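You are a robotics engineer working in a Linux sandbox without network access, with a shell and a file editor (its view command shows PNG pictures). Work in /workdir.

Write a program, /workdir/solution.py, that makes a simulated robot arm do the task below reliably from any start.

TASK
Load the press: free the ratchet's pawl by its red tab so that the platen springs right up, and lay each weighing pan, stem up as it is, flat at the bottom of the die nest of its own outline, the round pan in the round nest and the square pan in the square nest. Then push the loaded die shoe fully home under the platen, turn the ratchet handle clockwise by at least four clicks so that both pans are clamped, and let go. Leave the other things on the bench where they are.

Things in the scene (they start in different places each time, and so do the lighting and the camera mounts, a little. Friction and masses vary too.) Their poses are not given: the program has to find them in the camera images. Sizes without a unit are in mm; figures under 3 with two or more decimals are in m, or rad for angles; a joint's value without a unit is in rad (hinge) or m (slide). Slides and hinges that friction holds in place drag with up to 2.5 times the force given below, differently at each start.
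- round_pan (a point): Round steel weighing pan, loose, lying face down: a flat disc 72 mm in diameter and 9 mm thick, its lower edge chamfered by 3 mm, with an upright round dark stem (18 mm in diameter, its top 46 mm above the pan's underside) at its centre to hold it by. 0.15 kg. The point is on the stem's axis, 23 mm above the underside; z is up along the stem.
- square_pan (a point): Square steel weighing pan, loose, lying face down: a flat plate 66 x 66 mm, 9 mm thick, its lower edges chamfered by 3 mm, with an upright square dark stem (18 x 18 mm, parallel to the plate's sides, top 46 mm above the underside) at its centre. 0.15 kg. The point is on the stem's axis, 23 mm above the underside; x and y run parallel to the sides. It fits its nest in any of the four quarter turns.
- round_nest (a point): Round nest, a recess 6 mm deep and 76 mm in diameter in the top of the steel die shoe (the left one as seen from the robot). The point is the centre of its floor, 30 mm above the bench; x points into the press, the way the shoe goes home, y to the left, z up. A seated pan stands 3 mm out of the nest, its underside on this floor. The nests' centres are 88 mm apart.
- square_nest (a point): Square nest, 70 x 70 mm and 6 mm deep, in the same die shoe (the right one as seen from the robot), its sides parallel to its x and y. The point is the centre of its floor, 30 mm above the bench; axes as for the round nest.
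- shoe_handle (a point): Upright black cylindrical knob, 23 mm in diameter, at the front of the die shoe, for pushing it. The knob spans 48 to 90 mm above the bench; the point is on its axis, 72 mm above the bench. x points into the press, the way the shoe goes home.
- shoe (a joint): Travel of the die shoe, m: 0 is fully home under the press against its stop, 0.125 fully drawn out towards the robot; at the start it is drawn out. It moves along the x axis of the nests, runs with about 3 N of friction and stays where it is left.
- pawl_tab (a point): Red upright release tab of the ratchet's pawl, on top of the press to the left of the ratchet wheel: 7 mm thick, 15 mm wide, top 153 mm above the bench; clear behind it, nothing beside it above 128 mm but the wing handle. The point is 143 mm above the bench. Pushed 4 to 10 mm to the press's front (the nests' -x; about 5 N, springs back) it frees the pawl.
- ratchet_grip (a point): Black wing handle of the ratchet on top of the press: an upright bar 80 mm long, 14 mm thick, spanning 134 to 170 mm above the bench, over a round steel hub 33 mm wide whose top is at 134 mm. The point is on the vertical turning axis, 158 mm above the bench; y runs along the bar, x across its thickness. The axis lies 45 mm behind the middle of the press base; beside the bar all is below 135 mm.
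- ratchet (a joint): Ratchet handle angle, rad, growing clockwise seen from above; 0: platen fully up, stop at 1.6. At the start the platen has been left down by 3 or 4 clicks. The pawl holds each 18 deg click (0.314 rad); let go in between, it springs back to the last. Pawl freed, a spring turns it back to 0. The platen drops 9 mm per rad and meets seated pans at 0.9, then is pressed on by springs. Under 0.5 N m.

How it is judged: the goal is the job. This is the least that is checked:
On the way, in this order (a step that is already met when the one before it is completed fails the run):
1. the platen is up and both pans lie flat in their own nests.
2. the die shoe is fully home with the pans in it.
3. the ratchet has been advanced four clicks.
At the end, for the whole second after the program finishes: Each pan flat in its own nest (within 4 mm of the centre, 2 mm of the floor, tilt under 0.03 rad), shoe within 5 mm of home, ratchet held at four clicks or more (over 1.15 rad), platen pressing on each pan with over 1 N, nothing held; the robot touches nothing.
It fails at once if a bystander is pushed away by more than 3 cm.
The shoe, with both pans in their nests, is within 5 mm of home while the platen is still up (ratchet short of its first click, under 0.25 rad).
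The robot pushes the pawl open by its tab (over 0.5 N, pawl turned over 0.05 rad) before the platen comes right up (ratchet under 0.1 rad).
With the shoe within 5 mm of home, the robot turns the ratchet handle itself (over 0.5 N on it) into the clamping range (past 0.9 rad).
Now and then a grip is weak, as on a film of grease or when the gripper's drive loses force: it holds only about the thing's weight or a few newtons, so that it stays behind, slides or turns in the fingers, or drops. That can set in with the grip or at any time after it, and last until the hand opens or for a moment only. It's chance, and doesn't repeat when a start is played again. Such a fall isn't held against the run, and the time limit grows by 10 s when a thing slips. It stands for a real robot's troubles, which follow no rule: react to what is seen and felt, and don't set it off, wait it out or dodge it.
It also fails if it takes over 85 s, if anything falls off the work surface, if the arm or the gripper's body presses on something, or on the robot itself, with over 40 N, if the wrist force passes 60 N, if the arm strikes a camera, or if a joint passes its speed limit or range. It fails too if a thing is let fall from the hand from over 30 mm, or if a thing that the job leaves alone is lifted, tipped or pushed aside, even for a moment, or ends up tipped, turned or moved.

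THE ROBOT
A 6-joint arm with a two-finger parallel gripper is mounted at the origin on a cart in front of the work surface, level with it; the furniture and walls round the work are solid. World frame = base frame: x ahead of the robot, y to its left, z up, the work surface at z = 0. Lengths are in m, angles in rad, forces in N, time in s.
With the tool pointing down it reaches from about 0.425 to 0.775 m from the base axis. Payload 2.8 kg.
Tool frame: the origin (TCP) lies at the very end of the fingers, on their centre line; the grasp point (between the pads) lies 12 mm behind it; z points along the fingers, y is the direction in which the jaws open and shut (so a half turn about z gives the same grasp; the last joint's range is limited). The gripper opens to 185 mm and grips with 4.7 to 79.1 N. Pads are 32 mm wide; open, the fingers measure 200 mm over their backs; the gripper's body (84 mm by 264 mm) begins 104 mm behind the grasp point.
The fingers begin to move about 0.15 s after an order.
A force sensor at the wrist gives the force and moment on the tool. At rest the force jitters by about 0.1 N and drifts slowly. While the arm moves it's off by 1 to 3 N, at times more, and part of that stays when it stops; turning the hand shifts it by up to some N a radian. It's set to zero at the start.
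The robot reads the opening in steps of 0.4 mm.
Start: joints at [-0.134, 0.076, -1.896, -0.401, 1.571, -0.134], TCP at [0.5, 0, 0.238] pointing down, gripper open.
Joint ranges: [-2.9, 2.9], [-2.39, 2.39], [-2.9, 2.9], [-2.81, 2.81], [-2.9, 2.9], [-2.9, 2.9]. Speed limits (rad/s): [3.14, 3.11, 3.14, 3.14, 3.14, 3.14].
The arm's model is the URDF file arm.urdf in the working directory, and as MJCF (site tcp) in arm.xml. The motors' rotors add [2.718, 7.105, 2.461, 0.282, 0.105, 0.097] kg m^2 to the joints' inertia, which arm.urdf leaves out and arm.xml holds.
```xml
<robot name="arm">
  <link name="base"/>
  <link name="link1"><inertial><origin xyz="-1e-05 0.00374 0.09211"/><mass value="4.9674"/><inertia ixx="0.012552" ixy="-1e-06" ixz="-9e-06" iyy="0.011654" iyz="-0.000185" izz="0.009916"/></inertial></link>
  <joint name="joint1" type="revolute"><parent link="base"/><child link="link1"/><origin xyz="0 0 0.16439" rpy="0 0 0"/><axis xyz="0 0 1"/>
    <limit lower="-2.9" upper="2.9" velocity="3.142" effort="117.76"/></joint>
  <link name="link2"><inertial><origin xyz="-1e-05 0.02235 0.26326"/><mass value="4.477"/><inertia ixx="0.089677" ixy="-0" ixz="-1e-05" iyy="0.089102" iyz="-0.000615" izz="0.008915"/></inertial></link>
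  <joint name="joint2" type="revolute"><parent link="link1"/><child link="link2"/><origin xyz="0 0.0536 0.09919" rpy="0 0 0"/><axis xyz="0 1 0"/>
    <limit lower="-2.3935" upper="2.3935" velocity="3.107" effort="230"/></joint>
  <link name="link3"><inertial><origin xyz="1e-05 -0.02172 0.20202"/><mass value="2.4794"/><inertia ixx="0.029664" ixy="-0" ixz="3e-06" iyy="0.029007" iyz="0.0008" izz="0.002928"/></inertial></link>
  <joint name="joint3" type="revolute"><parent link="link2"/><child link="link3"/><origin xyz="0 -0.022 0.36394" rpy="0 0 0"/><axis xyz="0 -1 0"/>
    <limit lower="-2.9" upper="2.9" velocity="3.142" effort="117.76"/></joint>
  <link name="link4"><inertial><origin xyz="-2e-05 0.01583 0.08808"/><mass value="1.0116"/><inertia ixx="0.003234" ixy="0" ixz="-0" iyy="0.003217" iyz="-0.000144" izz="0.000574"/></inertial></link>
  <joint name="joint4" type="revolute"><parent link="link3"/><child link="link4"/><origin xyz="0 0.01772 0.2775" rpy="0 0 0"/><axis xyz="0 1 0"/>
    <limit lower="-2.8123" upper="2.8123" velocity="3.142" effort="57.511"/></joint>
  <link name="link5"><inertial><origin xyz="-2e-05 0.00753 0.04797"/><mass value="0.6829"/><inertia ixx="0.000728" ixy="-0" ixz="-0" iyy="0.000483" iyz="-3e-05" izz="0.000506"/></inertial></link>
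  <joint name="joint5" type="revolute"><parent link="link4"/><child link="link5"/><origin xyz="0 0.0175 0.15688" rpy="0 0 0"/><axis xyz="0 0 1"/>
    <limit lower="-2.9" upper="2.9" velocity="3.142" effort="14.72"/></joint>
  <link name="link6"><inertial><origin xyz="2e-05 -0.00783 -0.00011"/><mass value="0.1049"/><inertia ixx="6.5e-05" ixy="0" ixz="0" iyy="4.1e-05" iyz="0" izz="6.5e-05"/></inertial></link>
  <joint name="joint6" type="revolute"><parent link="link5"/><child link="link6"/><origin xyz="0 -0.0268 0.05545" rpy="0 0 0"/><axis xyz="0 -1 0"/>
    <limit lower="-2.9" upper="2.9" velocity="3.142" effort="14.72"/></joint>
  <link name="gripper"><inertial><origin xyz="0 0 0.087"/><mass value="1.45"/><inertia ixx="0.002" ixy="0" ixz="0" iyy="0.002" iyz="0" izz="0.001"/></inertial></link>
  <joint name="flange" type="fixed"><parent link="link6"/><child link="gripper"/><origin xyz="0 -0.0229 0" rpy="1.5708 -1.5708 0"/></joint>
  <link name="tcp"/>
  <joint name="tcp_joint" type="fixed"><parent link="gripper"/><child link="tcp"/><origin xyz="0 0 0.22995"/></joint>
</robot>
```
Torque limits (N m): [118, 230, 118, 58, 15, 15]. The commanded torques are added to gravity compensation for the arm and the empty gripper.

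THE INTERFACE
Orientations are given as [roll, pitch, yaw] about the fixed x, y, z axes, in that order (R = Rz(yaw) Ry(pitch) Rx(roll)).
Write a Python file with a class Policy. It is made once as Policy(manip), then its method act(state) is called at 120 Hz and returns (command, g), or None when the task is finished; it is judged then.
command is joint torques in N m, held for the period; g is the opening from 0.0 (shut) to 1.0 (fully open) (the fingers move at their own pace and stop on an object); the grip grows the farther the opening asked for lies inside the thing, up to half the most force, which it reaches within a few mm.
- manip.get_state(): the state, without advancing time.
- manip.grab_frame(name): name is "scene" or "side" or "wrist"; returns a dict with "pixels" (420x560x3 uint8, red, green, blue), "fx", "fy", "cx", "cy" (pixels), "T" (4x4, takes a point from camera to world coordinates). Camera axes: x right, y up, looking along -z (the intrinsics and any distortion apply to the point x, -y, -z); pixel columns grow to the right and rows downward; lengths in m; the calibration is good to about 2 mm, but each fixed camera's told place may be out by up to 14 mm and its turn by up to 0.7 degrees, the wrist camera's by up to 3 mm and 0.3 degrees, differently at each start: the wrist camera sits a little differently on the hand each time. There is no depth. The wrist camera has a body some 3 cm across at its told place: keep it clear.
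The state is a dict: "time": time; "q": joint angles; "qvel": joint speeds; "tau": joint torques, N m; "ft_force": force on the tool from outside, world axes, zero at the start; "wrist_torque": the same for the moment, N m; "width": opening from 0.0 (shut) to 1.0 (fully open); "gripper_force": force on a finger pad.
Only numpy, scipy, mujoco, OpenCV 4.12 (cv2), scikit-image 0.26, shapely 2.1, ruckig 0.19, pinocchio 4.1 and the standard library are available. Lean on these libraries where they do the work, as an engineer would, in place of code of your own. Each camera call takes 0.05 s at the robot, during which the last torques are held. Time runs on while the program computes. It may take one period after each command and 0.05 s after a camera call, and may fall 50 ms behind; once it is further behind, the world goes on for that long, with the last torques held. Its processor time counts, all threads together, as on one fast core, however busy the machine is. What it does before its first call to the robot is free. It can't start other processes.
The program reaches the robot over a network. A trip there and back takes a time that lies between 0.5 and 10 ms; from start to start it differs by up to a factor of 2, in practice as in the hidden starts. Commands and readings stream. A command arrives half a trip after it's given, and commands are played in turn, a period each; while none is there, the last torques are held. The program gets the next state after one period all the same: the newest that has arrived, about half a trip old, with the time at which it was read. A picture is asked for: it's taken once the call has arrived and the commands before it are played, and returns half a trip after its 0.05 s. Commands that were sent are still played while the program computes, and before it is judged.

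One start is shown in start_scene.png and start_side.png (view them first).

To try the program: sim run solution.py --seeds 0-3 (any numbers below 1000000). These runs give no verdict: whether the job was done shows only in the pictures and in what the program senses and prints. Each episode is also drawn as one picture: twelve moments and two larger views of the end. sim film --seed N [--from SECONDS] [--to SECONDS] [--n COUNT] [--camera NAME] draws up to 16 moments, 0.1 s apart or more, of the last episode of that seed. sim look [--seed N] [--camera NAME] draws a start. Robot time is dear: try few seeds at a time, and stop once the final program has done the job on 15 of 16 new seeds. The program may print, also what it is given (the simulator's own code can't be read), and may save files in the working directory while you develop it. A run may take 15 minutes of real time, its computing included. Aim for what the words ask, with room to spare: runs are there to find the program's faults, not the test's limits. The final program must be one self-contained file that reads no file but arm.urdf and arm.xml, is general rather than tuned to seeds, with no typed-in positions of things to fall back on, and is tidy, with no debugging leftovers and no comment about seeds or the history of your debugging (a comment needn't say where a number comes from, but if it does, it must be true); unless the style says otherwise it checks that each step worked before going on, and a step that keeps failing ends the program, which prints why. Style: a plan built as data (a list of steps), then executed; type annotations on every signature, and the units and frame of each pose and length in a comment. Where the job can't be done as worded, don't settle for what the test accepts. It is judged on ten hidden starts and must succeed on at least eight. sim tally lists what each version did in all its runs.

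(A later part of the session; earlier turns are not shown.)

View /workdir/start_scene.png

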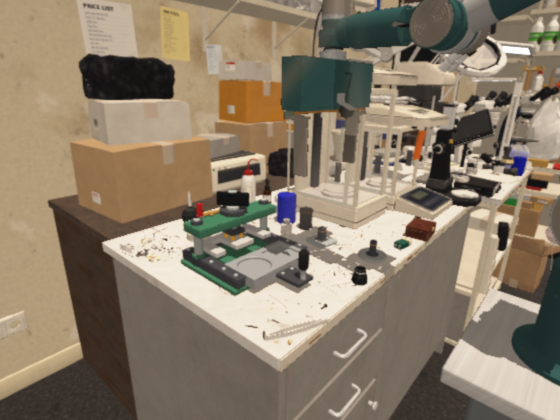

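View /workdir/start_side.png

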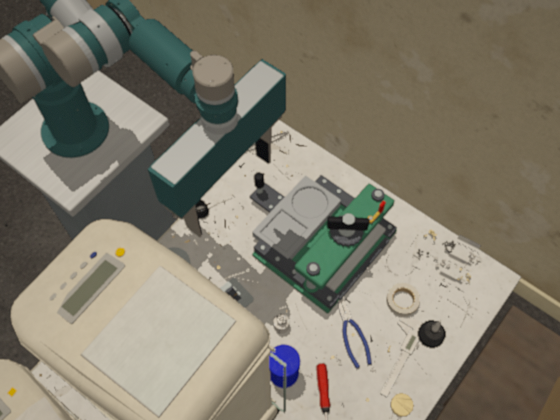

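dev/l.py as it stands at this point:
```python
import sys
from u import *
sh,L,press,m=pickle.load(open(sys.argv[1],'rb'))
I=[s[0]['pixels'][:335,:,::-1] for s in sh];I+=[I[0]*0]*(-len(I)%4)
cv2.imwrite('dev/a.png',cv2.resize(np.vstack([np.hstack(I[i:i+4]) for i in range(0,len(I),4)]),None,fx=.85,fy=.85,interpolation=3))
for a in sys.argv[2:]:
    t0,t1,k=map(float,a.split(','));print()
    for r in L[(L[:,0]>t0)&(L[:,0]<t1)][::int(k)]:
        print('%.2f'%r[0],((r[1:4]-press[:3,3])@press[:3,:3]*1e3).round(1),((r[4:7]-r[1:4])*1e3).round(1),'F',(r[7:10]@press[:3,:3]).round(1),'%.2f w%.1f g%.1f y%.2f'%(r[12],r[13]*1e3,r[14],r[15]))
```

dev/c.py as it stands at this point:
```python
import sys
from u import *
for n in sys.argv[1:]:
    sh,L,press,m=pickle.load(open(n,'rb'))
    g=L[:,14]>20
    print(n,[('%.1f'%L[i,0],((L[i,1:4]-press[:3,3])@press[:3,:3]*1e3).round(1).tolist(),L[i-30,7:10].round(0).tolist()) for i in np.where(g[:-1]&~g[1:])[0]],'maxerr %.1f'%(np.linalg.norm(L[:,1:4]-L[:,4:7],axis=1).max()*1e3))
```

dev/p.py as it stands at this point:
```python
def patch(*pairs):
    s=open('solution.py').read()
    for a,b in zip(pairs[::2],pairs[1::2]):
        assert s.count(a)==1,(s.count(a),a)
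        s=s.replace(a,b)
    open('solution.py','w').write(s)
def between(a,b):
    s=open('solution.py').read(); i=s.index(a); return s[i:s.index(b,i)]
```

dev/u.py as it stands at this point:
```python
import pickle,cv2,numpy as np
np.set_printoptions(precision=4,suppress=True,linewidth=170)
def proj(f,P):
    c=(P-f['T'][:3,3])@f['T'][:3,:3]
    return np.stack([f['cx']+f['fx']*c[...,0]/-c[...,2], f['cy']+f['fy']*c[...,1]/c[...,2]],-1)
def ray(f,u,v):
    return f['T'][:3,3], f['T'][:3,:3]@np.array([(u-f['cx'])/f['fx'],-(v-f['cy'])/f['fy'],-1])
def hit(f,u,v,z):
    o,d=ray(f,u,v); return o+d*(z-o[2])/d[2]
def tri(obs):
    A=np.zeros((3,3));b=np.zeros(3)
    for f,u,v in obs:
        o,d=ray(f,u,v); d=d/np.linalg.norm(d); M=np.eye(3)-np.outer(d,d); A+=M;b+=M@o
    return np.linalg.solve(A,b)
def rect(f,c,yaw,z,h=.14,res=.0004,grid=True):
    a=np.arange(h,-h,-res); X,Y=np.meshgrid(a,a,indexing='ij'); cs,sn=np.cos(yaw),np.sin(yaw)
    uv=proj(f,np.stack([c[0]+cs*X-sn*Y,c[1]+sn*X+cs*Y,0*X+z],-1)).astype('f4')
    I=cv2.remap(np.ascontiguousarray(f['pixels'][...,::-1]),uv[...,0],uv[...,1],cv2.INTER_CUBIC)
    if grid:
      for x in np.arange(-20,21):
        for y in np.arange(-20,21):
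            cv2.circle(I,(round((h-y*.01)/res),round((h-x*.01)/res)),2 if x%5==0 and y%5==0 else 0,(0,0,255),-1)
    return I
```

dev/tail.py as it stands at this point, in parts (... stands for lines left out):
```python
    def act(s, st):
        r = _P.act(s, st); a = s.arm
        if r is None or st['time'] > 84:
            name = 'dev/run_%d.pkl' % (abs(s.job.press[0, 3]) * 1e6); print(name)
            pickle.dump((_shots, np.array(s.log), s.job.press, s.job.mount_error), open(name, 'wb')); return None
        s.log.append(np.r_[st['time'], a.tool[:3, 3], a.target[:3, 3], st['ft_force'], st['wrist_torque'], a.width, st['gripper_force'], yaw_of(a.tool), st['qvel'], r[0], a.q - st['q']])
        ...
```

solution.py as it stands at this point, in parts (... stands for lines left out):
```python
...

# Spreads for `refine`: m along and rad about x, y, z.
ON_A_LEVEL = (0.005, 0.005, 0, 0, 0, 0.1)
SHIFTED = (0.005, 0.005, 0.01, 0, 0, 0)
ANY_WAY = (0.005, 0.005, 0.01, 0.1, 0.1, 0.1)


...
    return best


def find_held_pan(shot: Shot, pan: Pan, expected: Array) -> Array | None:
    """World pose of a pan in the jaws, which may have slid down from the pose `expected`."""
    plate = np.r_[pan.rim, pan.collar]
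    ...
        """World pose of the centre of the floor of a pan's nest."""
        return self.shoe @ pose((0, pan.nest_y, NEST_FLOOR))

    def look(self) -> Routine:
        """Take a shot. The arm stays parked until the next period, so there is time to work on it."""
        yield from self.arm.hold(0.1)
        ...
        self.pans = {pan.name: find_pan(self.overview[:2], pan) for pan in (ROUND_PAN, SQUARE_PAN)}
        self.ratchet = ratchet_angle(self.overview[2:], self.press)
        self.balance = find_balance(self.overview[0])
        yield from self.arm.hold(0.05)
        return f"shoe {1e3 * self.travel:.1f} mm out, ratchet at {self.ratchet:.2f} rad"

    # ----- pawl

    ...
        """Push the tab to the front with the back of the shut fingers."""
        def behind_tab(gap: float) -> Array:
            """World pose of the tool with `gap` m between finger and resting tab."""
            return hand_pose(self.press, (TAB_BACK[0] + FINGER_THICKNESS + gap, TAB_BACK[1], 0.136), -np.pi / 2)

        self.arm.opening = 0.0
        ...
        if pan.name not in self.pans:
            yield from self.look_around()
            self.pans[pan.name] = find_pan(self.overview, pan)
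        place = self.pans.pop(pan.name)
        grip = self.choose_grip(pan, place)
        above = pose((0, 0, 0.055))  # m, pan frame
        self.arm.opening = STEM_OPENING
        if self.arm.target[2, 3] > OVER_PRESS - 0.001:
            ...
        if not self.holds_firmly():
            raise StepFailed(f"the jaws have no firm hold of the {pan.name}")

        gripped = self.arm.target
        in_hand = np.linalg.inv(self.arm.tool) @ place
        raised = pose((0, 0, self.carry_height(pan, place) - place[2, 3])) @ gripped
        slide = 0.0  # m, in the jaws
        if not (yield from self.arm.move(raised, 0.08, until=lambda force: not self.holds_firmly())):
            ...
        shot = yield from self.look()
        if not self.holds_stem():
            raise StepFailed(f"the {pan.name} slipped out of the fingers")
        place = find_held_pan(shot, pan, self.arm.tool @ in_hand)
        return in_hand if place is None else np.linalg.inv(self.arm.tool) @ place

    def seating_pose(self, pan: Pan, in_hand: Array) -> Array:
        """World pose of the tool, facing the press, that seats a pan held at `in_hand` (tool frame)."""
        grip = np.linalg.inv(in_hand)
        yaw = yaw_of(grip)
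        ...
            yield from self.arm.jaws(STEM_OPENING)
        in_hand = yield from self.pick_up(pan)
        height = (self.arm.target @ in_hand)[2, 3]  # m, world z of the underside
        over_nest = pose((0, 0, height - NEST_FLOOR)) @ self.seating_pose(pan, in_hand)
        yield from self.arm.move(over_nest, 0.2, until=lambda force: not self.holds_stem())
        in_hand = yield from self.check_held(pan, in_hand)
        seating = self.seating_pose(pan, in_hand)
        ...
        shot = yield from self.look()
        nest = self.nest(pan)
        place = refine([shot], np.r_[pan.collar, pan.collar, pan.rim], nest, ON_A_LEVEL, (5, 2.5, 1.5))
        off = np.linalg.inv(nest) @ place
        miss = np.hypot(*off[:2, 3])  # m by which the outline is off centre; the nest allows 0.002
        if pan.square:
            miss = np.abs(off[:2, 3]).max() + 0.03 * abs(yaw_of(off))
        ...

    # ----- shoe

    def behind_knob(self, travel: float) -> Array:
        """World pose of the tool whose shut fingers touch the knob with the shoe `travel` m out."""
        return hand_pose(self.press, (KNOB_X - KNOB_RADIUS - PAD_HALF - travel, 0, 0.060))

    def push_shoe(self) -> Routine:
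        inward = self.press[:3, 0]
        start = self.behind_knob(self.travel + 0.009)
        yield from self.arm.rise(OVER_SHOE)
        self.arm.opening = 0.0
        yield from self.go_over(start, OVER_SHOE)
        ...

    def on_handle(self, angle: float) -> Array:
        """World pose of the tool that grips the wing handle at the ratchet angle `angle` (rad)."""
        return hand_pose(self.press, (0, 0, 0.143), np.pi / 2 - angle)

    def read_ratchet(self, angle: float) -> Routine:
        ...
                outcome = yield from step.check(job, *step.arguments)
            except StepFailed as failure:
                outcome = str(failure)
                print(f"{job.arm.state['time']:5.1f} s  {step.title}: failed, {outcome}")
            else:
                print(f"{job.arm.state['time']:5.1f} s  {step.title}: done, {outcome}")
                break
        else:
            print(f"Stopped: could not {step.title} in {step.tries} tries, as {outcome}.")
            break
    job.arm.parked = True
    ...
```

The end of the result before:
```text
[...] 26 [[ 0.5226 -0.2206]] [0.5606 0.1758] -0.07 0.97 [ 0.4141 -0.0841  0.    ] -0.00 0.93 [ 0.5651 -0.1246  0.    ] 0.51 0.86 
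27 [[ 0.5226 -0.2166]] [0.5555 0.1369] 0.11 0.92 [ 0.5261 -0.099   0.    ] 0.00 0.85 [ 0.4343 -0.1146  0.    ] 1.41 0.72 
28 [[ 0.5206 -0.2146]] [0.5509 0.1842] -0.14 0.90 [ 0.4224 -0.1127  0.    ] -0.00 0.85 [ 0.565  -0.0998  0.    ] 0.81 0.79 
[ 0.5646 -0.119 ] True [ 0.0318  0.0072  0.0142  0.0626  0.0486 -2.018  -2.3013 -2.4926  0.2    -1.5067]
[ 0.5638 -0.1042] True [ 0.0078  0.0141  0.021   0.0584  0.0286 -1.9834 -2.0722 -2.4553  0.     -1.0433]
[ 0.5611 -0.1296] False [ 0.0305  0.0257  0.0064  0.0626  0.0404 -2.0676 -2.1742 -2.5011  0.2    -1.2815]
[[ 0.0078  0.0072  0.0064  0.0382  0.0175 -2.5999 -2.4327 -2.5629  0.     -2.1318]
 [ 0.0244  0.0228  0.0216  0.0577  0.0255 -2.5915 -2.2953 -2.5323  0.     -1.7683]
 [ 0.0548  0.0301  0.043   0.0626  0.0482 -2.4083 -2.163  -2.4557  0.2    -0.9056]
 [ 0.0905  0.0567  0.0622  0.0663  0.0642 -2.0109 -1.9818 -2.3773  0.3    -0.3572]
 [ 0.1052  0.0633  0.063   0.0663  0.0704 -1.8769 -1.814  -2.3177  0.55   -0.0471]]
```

```bash
cd /workdir; (cat solution.py dev/tail.py dev/inj.py; echo "INJ=[(0.004,-.076,0),(0.01,-.079,-.1)]") > dev/dbg_inj.py; sim run dev/dbg_inj.py --seeds 13 | tee dev/o.txt; python dev/l.py $(grep -o 'dev/run.*pkl' dev/o.txt);python dev/c.py $(grep -o 'dev/run.*pkl' dev/o.txt)
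```

View /workdir/dev/a.png

```text
seed 13: ran (69.39 s, 1.46 s of it while the program computed)
  peaks (forces smoothed over 0.04 s; joint_speed as a share of its limit): {'wrist_N': 19.36, 'joint_speed': 0.75}
  printed:
      5.0 s  find the press and the pans: done, shoe 119.1 mm out, ratchet at 1.24 rad
      9.8 s  free the pawl: done, ratchet at 0.00 rad
     21.1 s  load the round pan: failed, the round pan does not lie in its nest
     32.2 s  load the round pan: done, 0.4 mm off centre
     42.1 s  load the square pan: failed, the square pan does not lie in its nest
     53.7 s  load the square pan: done, 1.3 mm off centre
     59.5 s  push the shoe home: done, shoe -0.2 mm out
     67.9 s  clamp the pans: done, ratchet at 1.24 rad
    dev/run_679528.pkl
seed 13 drawn, picture: /workdir/pics/film_6_13.png
1 run
dev/run_679528.pkl [('20.3', [-114.5, -31.9, 50.9], [0.0, 1.0, -2.0]), ('31.3', [-115.2, 44.1, 50.8], [-0.0, 0.0, 3.0]), ('41.3', [-105.4, -122.5, 53.3], [-0.0, -0.0, 3.0]), ('52.9', [-116.4, -42.7, 48.1], [1.0, -0.0, -1.0]), ('66.6', [-0.3, -0.1, 143.2], [4.0, 2.0, -1.0])] maxerr 2.6
```

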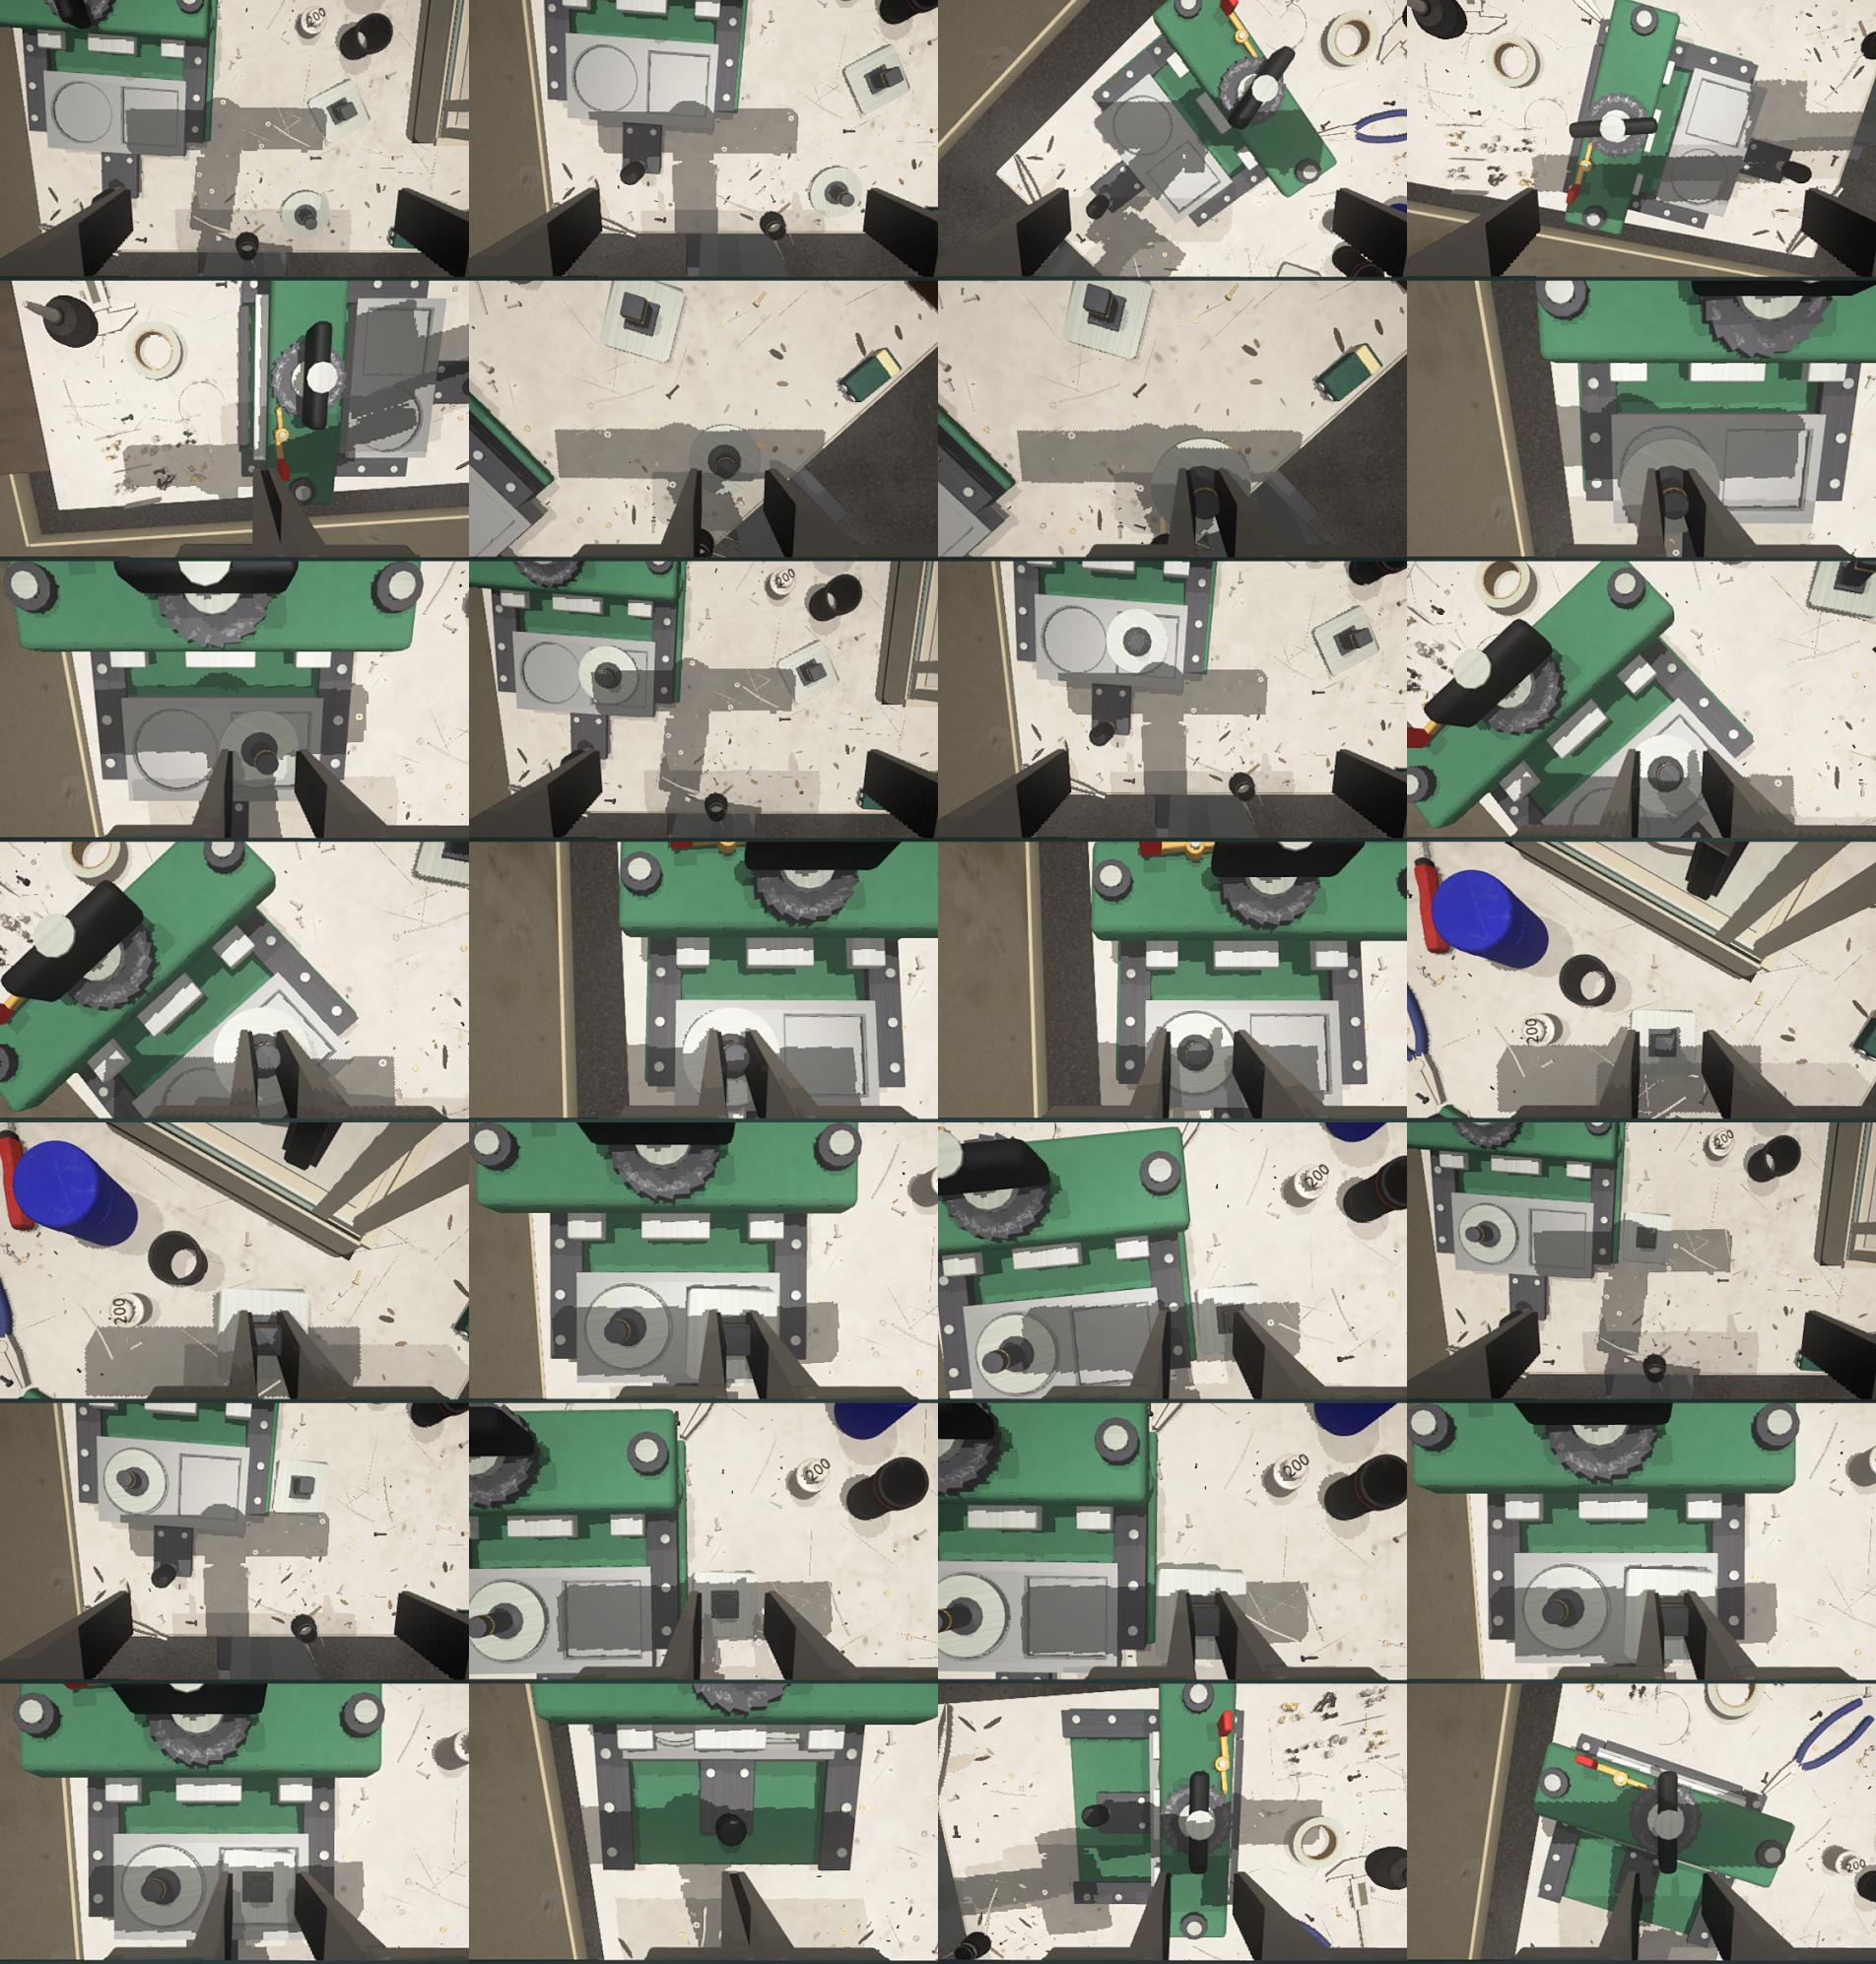

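```bash
cd /workdir; set -e; PYTHONPATH=dev python - <<'E'
from p import *
patch(between('def find_held_pan','\n\n# -----'),'''def find_held_pan(shot: Shot, pan: Pan, tool: Array, in_hand: Array) -> Array:
    """Tool-frame pose of a held pan that may have slid from `in_hand`; `tool` is a world pose."""
    plate = np.r_[pan.rim, pan.collar]

    def fit_from(slide: float) -> Array:
        """Best fit between the pads, starting `slide` m down the stem."""
        start = in_hand @ pose((0, 0, -slide))
        start[1, 3] = 0  # the jaws centre the stem
        shift = fit_outlines([shot], [plate], lambda x: ([tool @ pose(x) @ start], None),
                             (0.005, 0, 0.01), (4, 2.5, 1.5))
        return pose(shift) @ start

    best = max((fit_from(slide) for slide in (0.0, 0.011, 0.022)),
               key=lambda fit: support([shot], plate, tool @ fit) - 5 * np.linalg.norm((fit - in_hand)[:3, 3]))
    return best if support([shot], plate, tool @ best) > PAN_SEEN else in_hand
''',
'SHIFTED = (0.005, 0.005, 0.01, 0, 0, 0)\n','',
between('        place = find_held_pan','\n    def seating_pose'),'''        held = find_held_pan(shot, pan, self.arm.tool, in_hand)
        if (slide := np.linalg.norm((held - in_hand)[:3, 3])) > 0.005:
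            self.report(f"the {pan.name} has slid {1e3 * slide:.0f} mm in the jaws")
        return held
''',
'''    def look(self)''','''    def report(self, message: str) -> None:
        print(f"{self.arm.state['time']:5.1f} s  {message}")

    def look(self)''',
'''print(f"{job.arm.state['time']:5.1f} s  {step.title}: failed''','''job.report(f"{step.title}: failed''',
'''print(f"{job.arm.state['time']:5.1f} s  {step.title}: done''','''job.report(f"{step.title}: done''',
'print(f"Stopped:','job.report(f"stopped:',
'''        yield from self.arm.hold(0.05)
        return f"shoe {1e3 * self.travel:.1f} mm out, ratchet at {self.ratchet:.2f} rad"''','''        yield from self.arm.hold(0.05)
        return (f"shoe {1e3 * self.travel:.1f} mm out, ratchet at {self.ratchet:.2f} rad"
                + ("" if len(self.balance) else ", no balance in sight"))''',
'''    def behind_knob(self, travel: float) -> Array:
        """World pose of the tool whose shut fingers touch the knob with the shoe `travel` m out."""
        return hand_pose(self.press, (KNOB_X - KNOB_RADIUS - PAD_HALF - travel, 0, 0.060))

    def push_shoe(self) -> Routine:
        inward = self.press[:3, 0]
''','''    def behind_knob(self, travel: float) -> Array:
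        """World pose of the tool whose shut fingers touch the knob with the shoe `travel` m out."""
        return hand_pose(self.press, (KNOB_X - KNOB_RADIUS - PAD_HALF - travel, 0, 0.060))  # m, press frame

    def push_shoe(self) -> Routine:
        """Push the knob with the shut fingers until the shoe is felt to meet its stop."""
        inward = self.press[:3, 0]  # world axes
''',
'(0, 0, 0.143), np.pi / 2 - angle)','(0, 0, 0.143), np.pi / 2 - angle)  # m, rad, press frame',
'''            return hand_pose(self.press, (TAB_BACK[0] + FINGER_THICKNESS + gap, TAB_BACK[1], 0.136), -np.pi / 2)''','''            tip = (TAB_BACK[0] + FINGER_THICKNESS + gap, TAB_BACK[1], 0.136)  # m, press frame
            return hand_pose(self.press, tip, -np.pi / 2)''',
'''        place = self.pans.pop(pan.name)
        grip = self.choose_grip(pan, place)
''','''        place = self.pans.pop(pan.name)  # world pose of the pan
        grip = self.choose_grip(pan, place)  # pose of the tool, pan frame
''',
'''        gripped = self.arm.target
        in_hand = np.linalg.inv(self.arm.tool) @ place
''','''        gripped = self.arm.target  # world pose of the tool, as is `raised`
        in_hand = np.linalg.inv(self.arm.tool) @ place  # pose of the pan, tool frame
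''',
'@ self.seating_pose(pan, in_hand)\n','@ self.seating_pose(pan, in_hand)  # world pose of the tool\n',
'off = np.linalg.inv(nest) @ place\n','off = np.linalg.inv(nest) @ place  # pose of the pan in its nest\n')
E
cat > dev/t5.py <<'E'
import sys; sys.path.insert(0,'.')
from u import *
import solution as S
for n,ids in ((670008,(6,7,14,15)),(677159,(6,7,10,11)),(682367,(6,7,10,11))):
  sh,L,press,m=pickle.load(open('dev/run_%d.pkl'%n,'rb'))
  for k,i in enumerate(ids):
    T=sh[i][1];g=S.hand_pose(np.eye(4),(0,0,.021),0,S.tilt_of(T));g[0,3]=.012*g[0,2];h=np.linalg.inv(g)
    print(n,i,(g@S.find_held_pan(S.Shot(*sh[i]),(S.ROUND_PAN,S.SQUARE_PAN)[k//2],T,h))[:3,3]*1e3)
E
python dev/t5.py; awk 'length>120' solution.py; sed -n '/^class Job/,$p' solution.py
```

```text
670008 6 [-0.0164  0.      0.804 ]
670008 7 [0.0813 0.     1.5136]
670008 14 [-0.4577  0.     -0.8633]
670008 15 [-0.5604  0.     -1.6833]
677159 6 [-0.2702  0.      1.0342]
677159 7 [-0.6983  0.     -9.6956]
677159 10 [-0.5691  0.      0.4738]
677159 11 [-0.6293  0.      0.3501]
682367 6 [-0.656   0.      0.8938]
682367 7 [-0.1392  0.      1.2589]
682367 10 [-0.4096  0.     -1.3175]
682367 11 [-0.2562  0.     -0.0045]
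class Job:
    """What is known of the scene, and the actions and checks of which the plan is made."""

    def __init__(self, manip: Any, arm: Arm) -> None:
        self.manip, self.arm = manip, arm
        self.lookout = arm.target  # world pose of the tool at the start, from which the bench is in view
        self.mount_error = np.eye(4)  # pose of the true camera in the told one
        self.overview: list[Shot] = []  # shots of the whole bench
        self.pans: dict[str, Array] = {}  # world poses of the pans, while they are known
        self.seated: list[Pan] = []
        self.press: Array  # world pose, from the survey
        self.balance: Array  # world points (m) on its walls, from the survey
        self.travel: float  # m by which the shoe is drawn out, from the survey
        self.ratchet: float  # rad, as last seen

    @property
    def shoe(self) -> Array:
        """World pose of the shoe."""
        return self.press @ pose((-self.travel, 0, 0))

    def nest(self, pan: Pan) -> Array:
        """World pose of the centre of the floor of a pan's nest."""
        return self.shoe @ pose((0, pan.nest_y, NEST_FLOOR))

    def report(self, message: str) -> None:
        print(f"{self.arm.state['time']:5.1f} s  {message}")

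    def look(self) -> Routine:
        """Take a shot. The arm stays parked until the next period, so there is time to work on it."""
        yield from self.arm.hold(0.1)
        self.arm.parked = True
        yield from self.arm.hold(2 * DT)
        self.arm.parked = False
        return Shot(self.manip.grab_frame("wrist"), self.arm.tool, self.arm.width, self.mount_error)

    def go_over(self, goal: Array, height: float) -> Routine:
        """Bring the TCP above the world pose `goal`, keeping it at world z = `height` (m) or higher."""
        yield from self.arm.rise(height)
        yield from self.arm.move(pose((0, 0, max(height - goal[2, 3], 0))) @ goal)

    def look_around(self) -> Routine:
        """Take a stereo pair of the bench."""
        yield from self.arm.rise(OVER_PRESS)
        self.arm.opening = JAW_STROKE
        self.overview = []
        for shift in ((0, 0, 0), (-0.04, 0.08, -0.02)):  # m, world axes
            yield from self.arm.move(pose(shift) @ self.lookout)
            yield from self.arm.jaws(JAW_STROKE)
            self.overview.append((yield from self.look()))

    # ----- survey

    def survey(self) -> Routine:
        """Find the press, and with it the camera's mounting error, by turning the hand above it."""
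        yield from self.look_around()
        shoe = find_shoe(self.overview[-1])
        for xyz, yaw in (((0.02, -0.03, 0.24), 0.9), ((0.06, 0.04, 0.24), -1.3)):  # m, rad, shoe frame
            yield from self.arm.move(hand_pose(shoe, xyz, yaw))
            self.overview.append((yield from self.look()))
        self.press, self.travel, change = calibrate(self.overview, shoe)
        for shot in self.overview:
            shot.camera = shot.camera @ change
        if min(support(self.overview, PRESS_OUTLINE, self.press),
               support(self.overview, SHOE_OUTLINE, self.shoe)) < 0.6:
            raise StepFailed("the pictures of the press do not agree")
        self.mount_error = self.mount_error @ change

    def check_all_found(self) -> Routine:
        self.pans = {pan.name: find_pan(self.overview[:2], pan) for pan in (ROUND_PAN, SQUARE_PAN)}
        self.ratchet = ratchet_angle(self.overview[2:], self.press)
        self.balance = find_balance(self.overview[0])
        yield from self.arm.hold(0.05)
        return (f"shoe {1e3 * self.travel:.1f} mm out, ratchet at {self.ratchet:.2f} rad"
                + ("" if len(self.balance) else ", no balance in sight"))

    # ----- pawl

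    def free_pawl(self) -> Routine:
        """Push the tab to the front with the back of the shut fingers."""
        def behind_tab(gap: float) -> Array:
            """World pose of the tool with `gap` m between finger and resting tab."""
            tip = (TAB_BACK[0] + FINGER_THICKNESS + gap, TAB_BACK[1], 0.136)  # m, press frame
            return hand_pose(self.press, tip, -np.pi / 2)

        self.arm.opening = 0.0
        yield from self.go_over(behind_tab(0.008), OVER_PRESS)
        yield from self.arm.jaws(0.0)
        yield from self.arm.move(behind_tab(0.008), 0.1)
        yield from self.arm.move(behind_tab(-0.008), 0.015, until=lambda force: force @ self.press[:3, 0] > 12)
        yield from self.arm.hold(0.7)
        yield from self.arm.move(behind_tab(0.008), 0.04)

    def check_platen_up(self) -> Routine:
        yield from self.arm.rise(OVER_PRESS)
        self.ratchet = ratchet_angle([(yield from self.look())], self.press)
        if abs(self.ratchet) > 0.1:
            raise StepFailed(f"the ratchet still stands at {self.ratchet:.2f} rad")
        return f"ratchet at {self.ratchet:.2f} rad"

    # ----- pans

    def clearance(self, tool: Array) -> float:
        """Least distance (m) from the hand, at the world pose `tool`, to press, knob and balance."""
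        fixed = np.r_[transform(self.press, PRESS_TOP), transform(self.shoe, KNOB_POINTS), self.balance]
        points = transform(np.linalg.inv(tool), fixed)
        return min(np.linalg.norm(points - np.clip(points, *box), axis=1).min() for box in HAND_BOXES)

    def choose_grip(self, pan: Pan, place: Array) -> Array:
        """Pose of the tool in the pan frame for gripping a pan that lies at the world pose `place`."""
        options = []
        for yaw in np.arange(0, 2 * np.pi, np.pi / 2 if pan.square else np.pi / 12):
            for lean in (-0.2, 0.0, 0.1, LEAN, 0.3, 0.4, 0.55):
                grip = hand_pose(np.eye(4), (0, 0, TIP_HEIGHT + PAD_HALF * abs(np.sin(lean))), yaw, lean)
                grip = pose((*(0.012 * grip[:2, 2]), 0)) @ grip  # centres the pads on the stem
                tool = place @ grip
                if tilt_of(tool) < 0.6 and (room := self.clearance(tool)) > 0.005:
                    turn = abs(wrap(yaw_of(tool) - yaw_of(self.press) + np.pi / 4))
                    cost = turn / 2 + abs(lean - LEAN) + 3 * max(tilt_of(tool) - 0.3, 0) + 60 * max(0.025 - room, 0)
                    options.append((cost, grip))
        for margin in (0.05, 0.0):  # rad
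            for _, grip in sorted(options, key=lambda option: option[0]):
                seating = self.seating_pose(pan, np.linalg.inv(grip))
                if self.clearance(seating) > 0.005 and all(self.arm.reaches(tool, margin)
                                                           for tool in (place @ grip, seating)):
                    return grip
        raise StepFailed(f"there is no room to grip the {pan.name}")

    def holds_stem(self) -> bool:
        return self.arm.opening == 0 and 0.014 < self.arm.width < 0.027

    def holds_firmly(self) -> bool:
        return self.holds_stem() and self.arm.state["gripper_force"] > FIRM_GRIP

    def carry_height(self, pan: Pan, place: Array) -> float:
        """World z (m) of the underside of a pan on its way from the world pose `place` to its nest."""
        way = LineString([place[:2, 3], self.nest(pan)[:2, 3]])
        posts = [transform(self.shoe, (KNOB_X, 0, 0))] + [self.nest(other)[:3, 3] for other in self.seated]
        room = 0.068 if pan.square else 0.058  # m from the pan's centre to a post's
        return KNOB_TOP + 0.012 if any(way.distance(Point(post[:2])) < room for post in posts) else 0.075

    def set_down(self, goal: Array, lowest: float = TIP_HEIGHT - 0.002) -> Routine:
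        """Lower the pan until it bears on something, near the tool's world pose `goal`, and let go.

        `lowest` is the world z (m) of the TCP at which the pan is sure to be down.
        """
        hanging = self.arm.force[2]  # N, world z

        def touching(_: Array) -> bool:
            return self.arm.force[2] - hanging > 4.5 or not self.holds_stem()

        for height, speed in ((goal[2, 3] + 0.009, 0.027), (goal[2, 3] - 0.006, 0.011), (lowest, 0.012)):  # m, m/s
            stage = pose((0, 0, max(height, lowest) - goal[2, 3])) @ goal
            if stage[2, 3] < self.arm.target[2, 3] and (yield from self.arm.move(stage, speed, until=touching)):
                break
        yield from self.arm.jaws(STEM_OPENING)

    def pick_up(self, pan: Pan) -> Routine:
        """Grip a pan by its stem and lift it. Returns its pose in the tool frame."""
        if pan.name not in self.pans:
            yield from self.look_around()
            self.pans[pan.name] = find_pan(self.overview, pan)
        place = self.pans.pop(pan.name)  # world pose of the pan
        grip = self.choose_grip(pan, place)  # pose of the tool, pan frame
        above = pose((0, 0, 0.055))  # m, pan frame
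        self.arm.opening = STEM_OPENING
        if self.arm.target[2, 3] > OVER_PRESS - 0.001:
            yield from self.go_over(place @ above @ grip, OVER_PRESS)
            yield from self.arm.jaws(STEM_OPENING)
        yield from self.go_over(place @ above @ grip, OVER_SHOE)

        shot = yield from self.look()
        place = refine([shot], np.r_[pan.rim, pan.collar], place, ON_A_LEVEL[:5] + (0.1 * pan.square,), (6, 3, 1.5))
        if pan_support([shot], pan, place) < PAN_SEEN:
            raise StepFailed(f"the {pan.name} is not where it was seen")
        if tilt_of(place) > 0.05:
            yield from self.arm.move(place @ above @ grip)
        if (yield from self.arm.move(place @ grip, 0.08, until=lambda force: force[2] > 8)):
            raise StepFailed(f"the fingers landed on the {pan.name}")
        yield from self.arm.jaws(0.0)
        self.pans[pan.name] = place
        if not self.holds_firmly():
            raise StepFailed(f"the jaws have no firm hold of the {pan.name}")

        gripped = self.arm.target  # world pose of the tool, as is `raised`
        in_hand = np.linalg.inv(self.arm.tool) @ place  # pose of the pan, tool frame
        raised = pose((0, 0, self.carry_height(pan, place) - place[2, 3])) @ gripped
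        slide = 0.0  # m, in the jaws
        if not (yield from self.arm.move(raised, 0.08, until=lambda force: not self.holds_firmly())):
            lifted = yield from self.check_held(pan, in_hand)
            slide = np.linalg.norm(lifted[:3, 3] - in_hand[:3, 3])
            if slide < 0.012 and self.holds_firmly():
                del self.pans[pan.name]
                return lifted
        yield from self.set_down(pose((0, 0, slide)) @ gripped, lowest=gripped[2, 3])
        raise StepFailed(f"the grip on the {pan.name} gave way")

    def check_held(self, pan: Pan, in_hand: Array) -> Routine:
        """Pose of the held pan in the tool frame, where it was last at `in_hand`."""
        shot = yield from self.look()
        if not self.holds_stem():
            raise StepFailed(f"the {pan.name} slipped out of the fingers")
        held = find_held_pan(shot, pan, self.arm.tool, in_hand)
        if (slide := np.linalg.norm((held - in_hand)[:3, 3])) > 0.005:
            self.report(f"the {pan.name} has slid {1e3 * slide:.0f} mm in the jaws")
        return held

    def seating_pose(self, pan: Pan, in_hand: Array) -> Array:
        """World pose of the tool, facing the press, that seats a pan held at `in_hand` (tool frame)."""
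        grip = np.linalg.inv(in_hand)
        yaw = yaw_of(grip)
        return self.nest(pan) @ pose(yaw=wrap(yaw, np.pi / 2) * pan.square - yaw) @ grip

    def load(self, pan: Pan) -> Routine:
        """Take a pan from wherever it lies and lay it in its nest."""
        if self.holds_stem():
            yield from self.set_down(pose((0, 0, -0.010)) @ self.arm.target)
        if self.arm.target[2, 3] < OVER_PRESS - 0.001:
            yield from self.arm.jaws(STEM_OPENING)
        in_hand = yield from self.pick_up(pan)
        height = (self.arm.target @ in_hand)[2, 3]  # m, world z of the underside
        over_nest = pose((0, 0, height - NEST_FLOOR)) @ self.seating_pose(pan, in_hand)  # world pose of the tool
        yield from self.arm.move(over_nest, 0.2, until=lambda force: not self.holds_stem())
        in_hand = yield from self.check_held(pan, in_hand)
        seating = self.seating_pose(pan, in_hand)
        yield from self.go_over(seating, max(self.arm.target[2, 3], seating[2, 3] + 0.012))
        yield from self.set_down(seating)

    def check_seated(self, pan: Pan) -> Routine:
        """A pan that is let go with its outline inside its nest's can rest only on the floor."""
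        yield from self.arm.rise(OVER_SHOE)
        shot = yield from self.look()
        nest = self.nest(pan)
        place = refine([shot], np.r_[pan.collar, pan.collar, pan.rim], nest, ON_A_LEVEL, (5, 2.5, 1.5))
        off = np.linalg.inv(nest) @ place  # pose of the pan in its nest
        miss = np.hypot(*off[:2, 3])  # m by which the outline is off centre; the nest allows 0.002
        if pan.square:
            miss = np.abs(off[:2, 3]).max() + 0.03 * abs(yaw_of(off))
        if support([shot], pan.collar, place) < PAN_SEEN or miss > 0.0026:
            raise StepFailed(f"the {pan.name} does not lie in its nest")
        self.seated.append(pan)
        return f"{1e3 * miss:.1f} mm off centre"

    # ----- shoe

    def behind_knob(self, travel: float) -> Array:
        """World pose of the tool whose shut fingers touch the knob with the shoe `travel` m out."""
        return hand_pose(self.press, (KNOB_X - KNOB_RADIUS - PAD_HALF - travel, 0, 0.060))  # m, press frame

    def push_shoe(self) -> Routine:
        """Push the knob with the shut fingers until the shoe is felt to meet its stop."""
        inward = self.press[:3, 0]  # world axes
        start = self.behind_knob(self.travel + 0.009)
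        yield from self.arm.rise(OVER_SHOE)
        self.arm.opening = 0.0
        yield from self.go_over(start, OVER_SHOE)
        yield from self.arm.jaws(0.0)
        yield from self.arm.move(start, 0.08)
        unloaded = self.arm.force

        def stopped(_: Array) -> bool:
            return (unloaded - self.arm.force) @ inward > 13

        near_home = self.behind_knob(min(0.004, self.travel))
        yield from self.arm.move(self.behind_knob(self.travel), 0.025, until=stopped)
        if not (yield from self.arm.move(near_home, 0.06, until=stopped)):
            yield from self.arm.move(self.behind_knob(-0.004), 0.005, until=stopped)
        yield from self.arm.move(pose(-0.015 * inward) @ self.arm.target, 0.04)

    def check_shoe_home(self) -> Routine:
        yield from self.arm.rise(OVER_SHOE)
        shot = yield from self.look()
        travel = -slide_to_fit([shot], SHOE_FRONT, self.press, np.arange(-SHOE_STROKE - 0.005, 0.01, 0.001))
        if support([shot], SHOE_FRONT, self.press @ pose((-travel, 0, 0))) < 0.5:
            raise StepFailed("the front of the shoe is not in sight")
        self.travel = travel
        if travel > 0.002:
            raise StepFailed(f"the shoe is still {1e3 * travel:.1f} mm out")
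        return f"shoe {1e3 * travel:.1f} mm out"

    # ----- ratchet

    def on_handle(self, angle: float) -> Array:
        """World pose of the tool that grips the wing handle at the ratchet angle `angle` (rad)."""
        return hand_pose(self.press, (0, 0, 0.143), np.pi / 2 - angle)  # m, rad, press frame

    def read_ratchet(self, angle: float) -> Routine:
        """Let go, and measure the ratchet from above the grip for `angle` (rad)."""
        if self.arm.width > 0.005:
            yield from self.arm.jaws(STEM_OPENING)
        yield from self.arm.rise(OVER_PRESS)
        self.arm.opening = STEM_OPENING
        yield from self.go_over(self.on_handle(angle) @ pose((-0.045, 0, 0)), OVER_PRESS)
        yield from self.arm.jaws(STEM_OPENING)
        self.ratchet = ratchet_angle([(yield from self.look())], self.press)

    def turn_ratchet(self) -> Routine:
        """Turn the handle half a click past the one wanted, then ease it back towards the pawl."""
        yield from self.read_ratchet(self.ratchet)
        angle = CLICK * round(self.ratchet / CLICK)
        yield from self.go_over(self.on_handle(angle), OVER_PRESS)
        if (yield from self.arm.move(self.on_handle(angle), 0.08, until=lambda force: force[2] > 8)):
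            raise StepFailed("the fingers landed on the wing handle")
        unloaded = self.arm.force
        yield from self.arm.jaws(0.0)
        if self.arm.width < 0.010:
            raise StepFailed("the jaws missed the wing handle")
        for clicks in (CLAMP_CLICKS + 0.55, CLAMP_CLICKS + 0.2):
            turned = self.arm.target @ pose(yaw=clicks * CLICK - angle)
            if (yield from self.arm.move(turned, until=lambda force: self.arm.width > 0.019,
                                         unloaded=unloaded, turn_rate=0.55)):
                raise StepFailed("the wing handle forced the jaws apart")
            angle = clicks * CLICK

    def check_clamped(self) -> Routine:
        yield from self.read_ratchet(CLAMP_CLICKS * CLICK)
        if self.ratchet < (CLAMP_CLICKS - 0.3) * CLICK:
            raise StepFailed(f"the ratchet holds at only {self.ratchet:.2f} rad")
        return f"ratchet at {self.ratchet:.2f} rad"


# --------------------------------------------------------------------------- the plan

class Step(NamedTuple):
    title: str
    action: Callable[..., Routine]
    check: Callable[..., Routine]  # returns what it measured, or raises StepFailed
    arguments: tuple[Any, ...] = ()
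    tries: int = 3


PLAN = [
    Step("find the press and the pans", Job.survey, Job.check_all_found),
    Step("free the pawl", Job.free_pawl, Job.check_platen_up),
    Step("load the round pan", Job.load, Job.check_seated, (ROUND_PAN,), tries=6),
    Step("load the square pan", Job.load, Job.check_seated, (SQUARE_PAN,), tries=6),
    Step("push the shoe home", Job.push_shoe, Job.check_shoe_home),
    Step("clamp the pans", Job.turn_ratchet, Job.check_clamped, tries=4),
]


def execute(plan: Sequence[Step], job: Job) -> Routine:
    """Do and check each step in turn; a step that keeps failing ends the program."""
    for step in plan:
        for _ in range(step.tries):
            try:
                yield from step.action(job, *step.arguments)
                outcome = yield from step.check(job, *step.arguments)
            except StepFailed as failure:
                outcome = str(failure)
                job.report(f"{step.title}: failed, {outcome}")
            else:
                job.report(f"{step.title}: done, {outcome}")
                break
        else:
            job.report(f"stopped: could not {step.title} in {step.tries} tries, as {outcome}.")
            break
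    job.arm.parked = True
    yield from job.arm.hold(0.1)


class Policy:
    def __init__(self, manip: Any) -> None:
        self.arm = Arm(manip.get_state())
        self.routine = execute(PLAN, Job(manip, self.arm))

    def act(self, state: dict[str, Any]) -> tuple[Array, float] | None:
        self.arm.sense(state)
        try:
            next(self.routine)
        except StopIteration:
            return None
        return self.arm.torque(), self.arm.opening / JAW_STROKE
```

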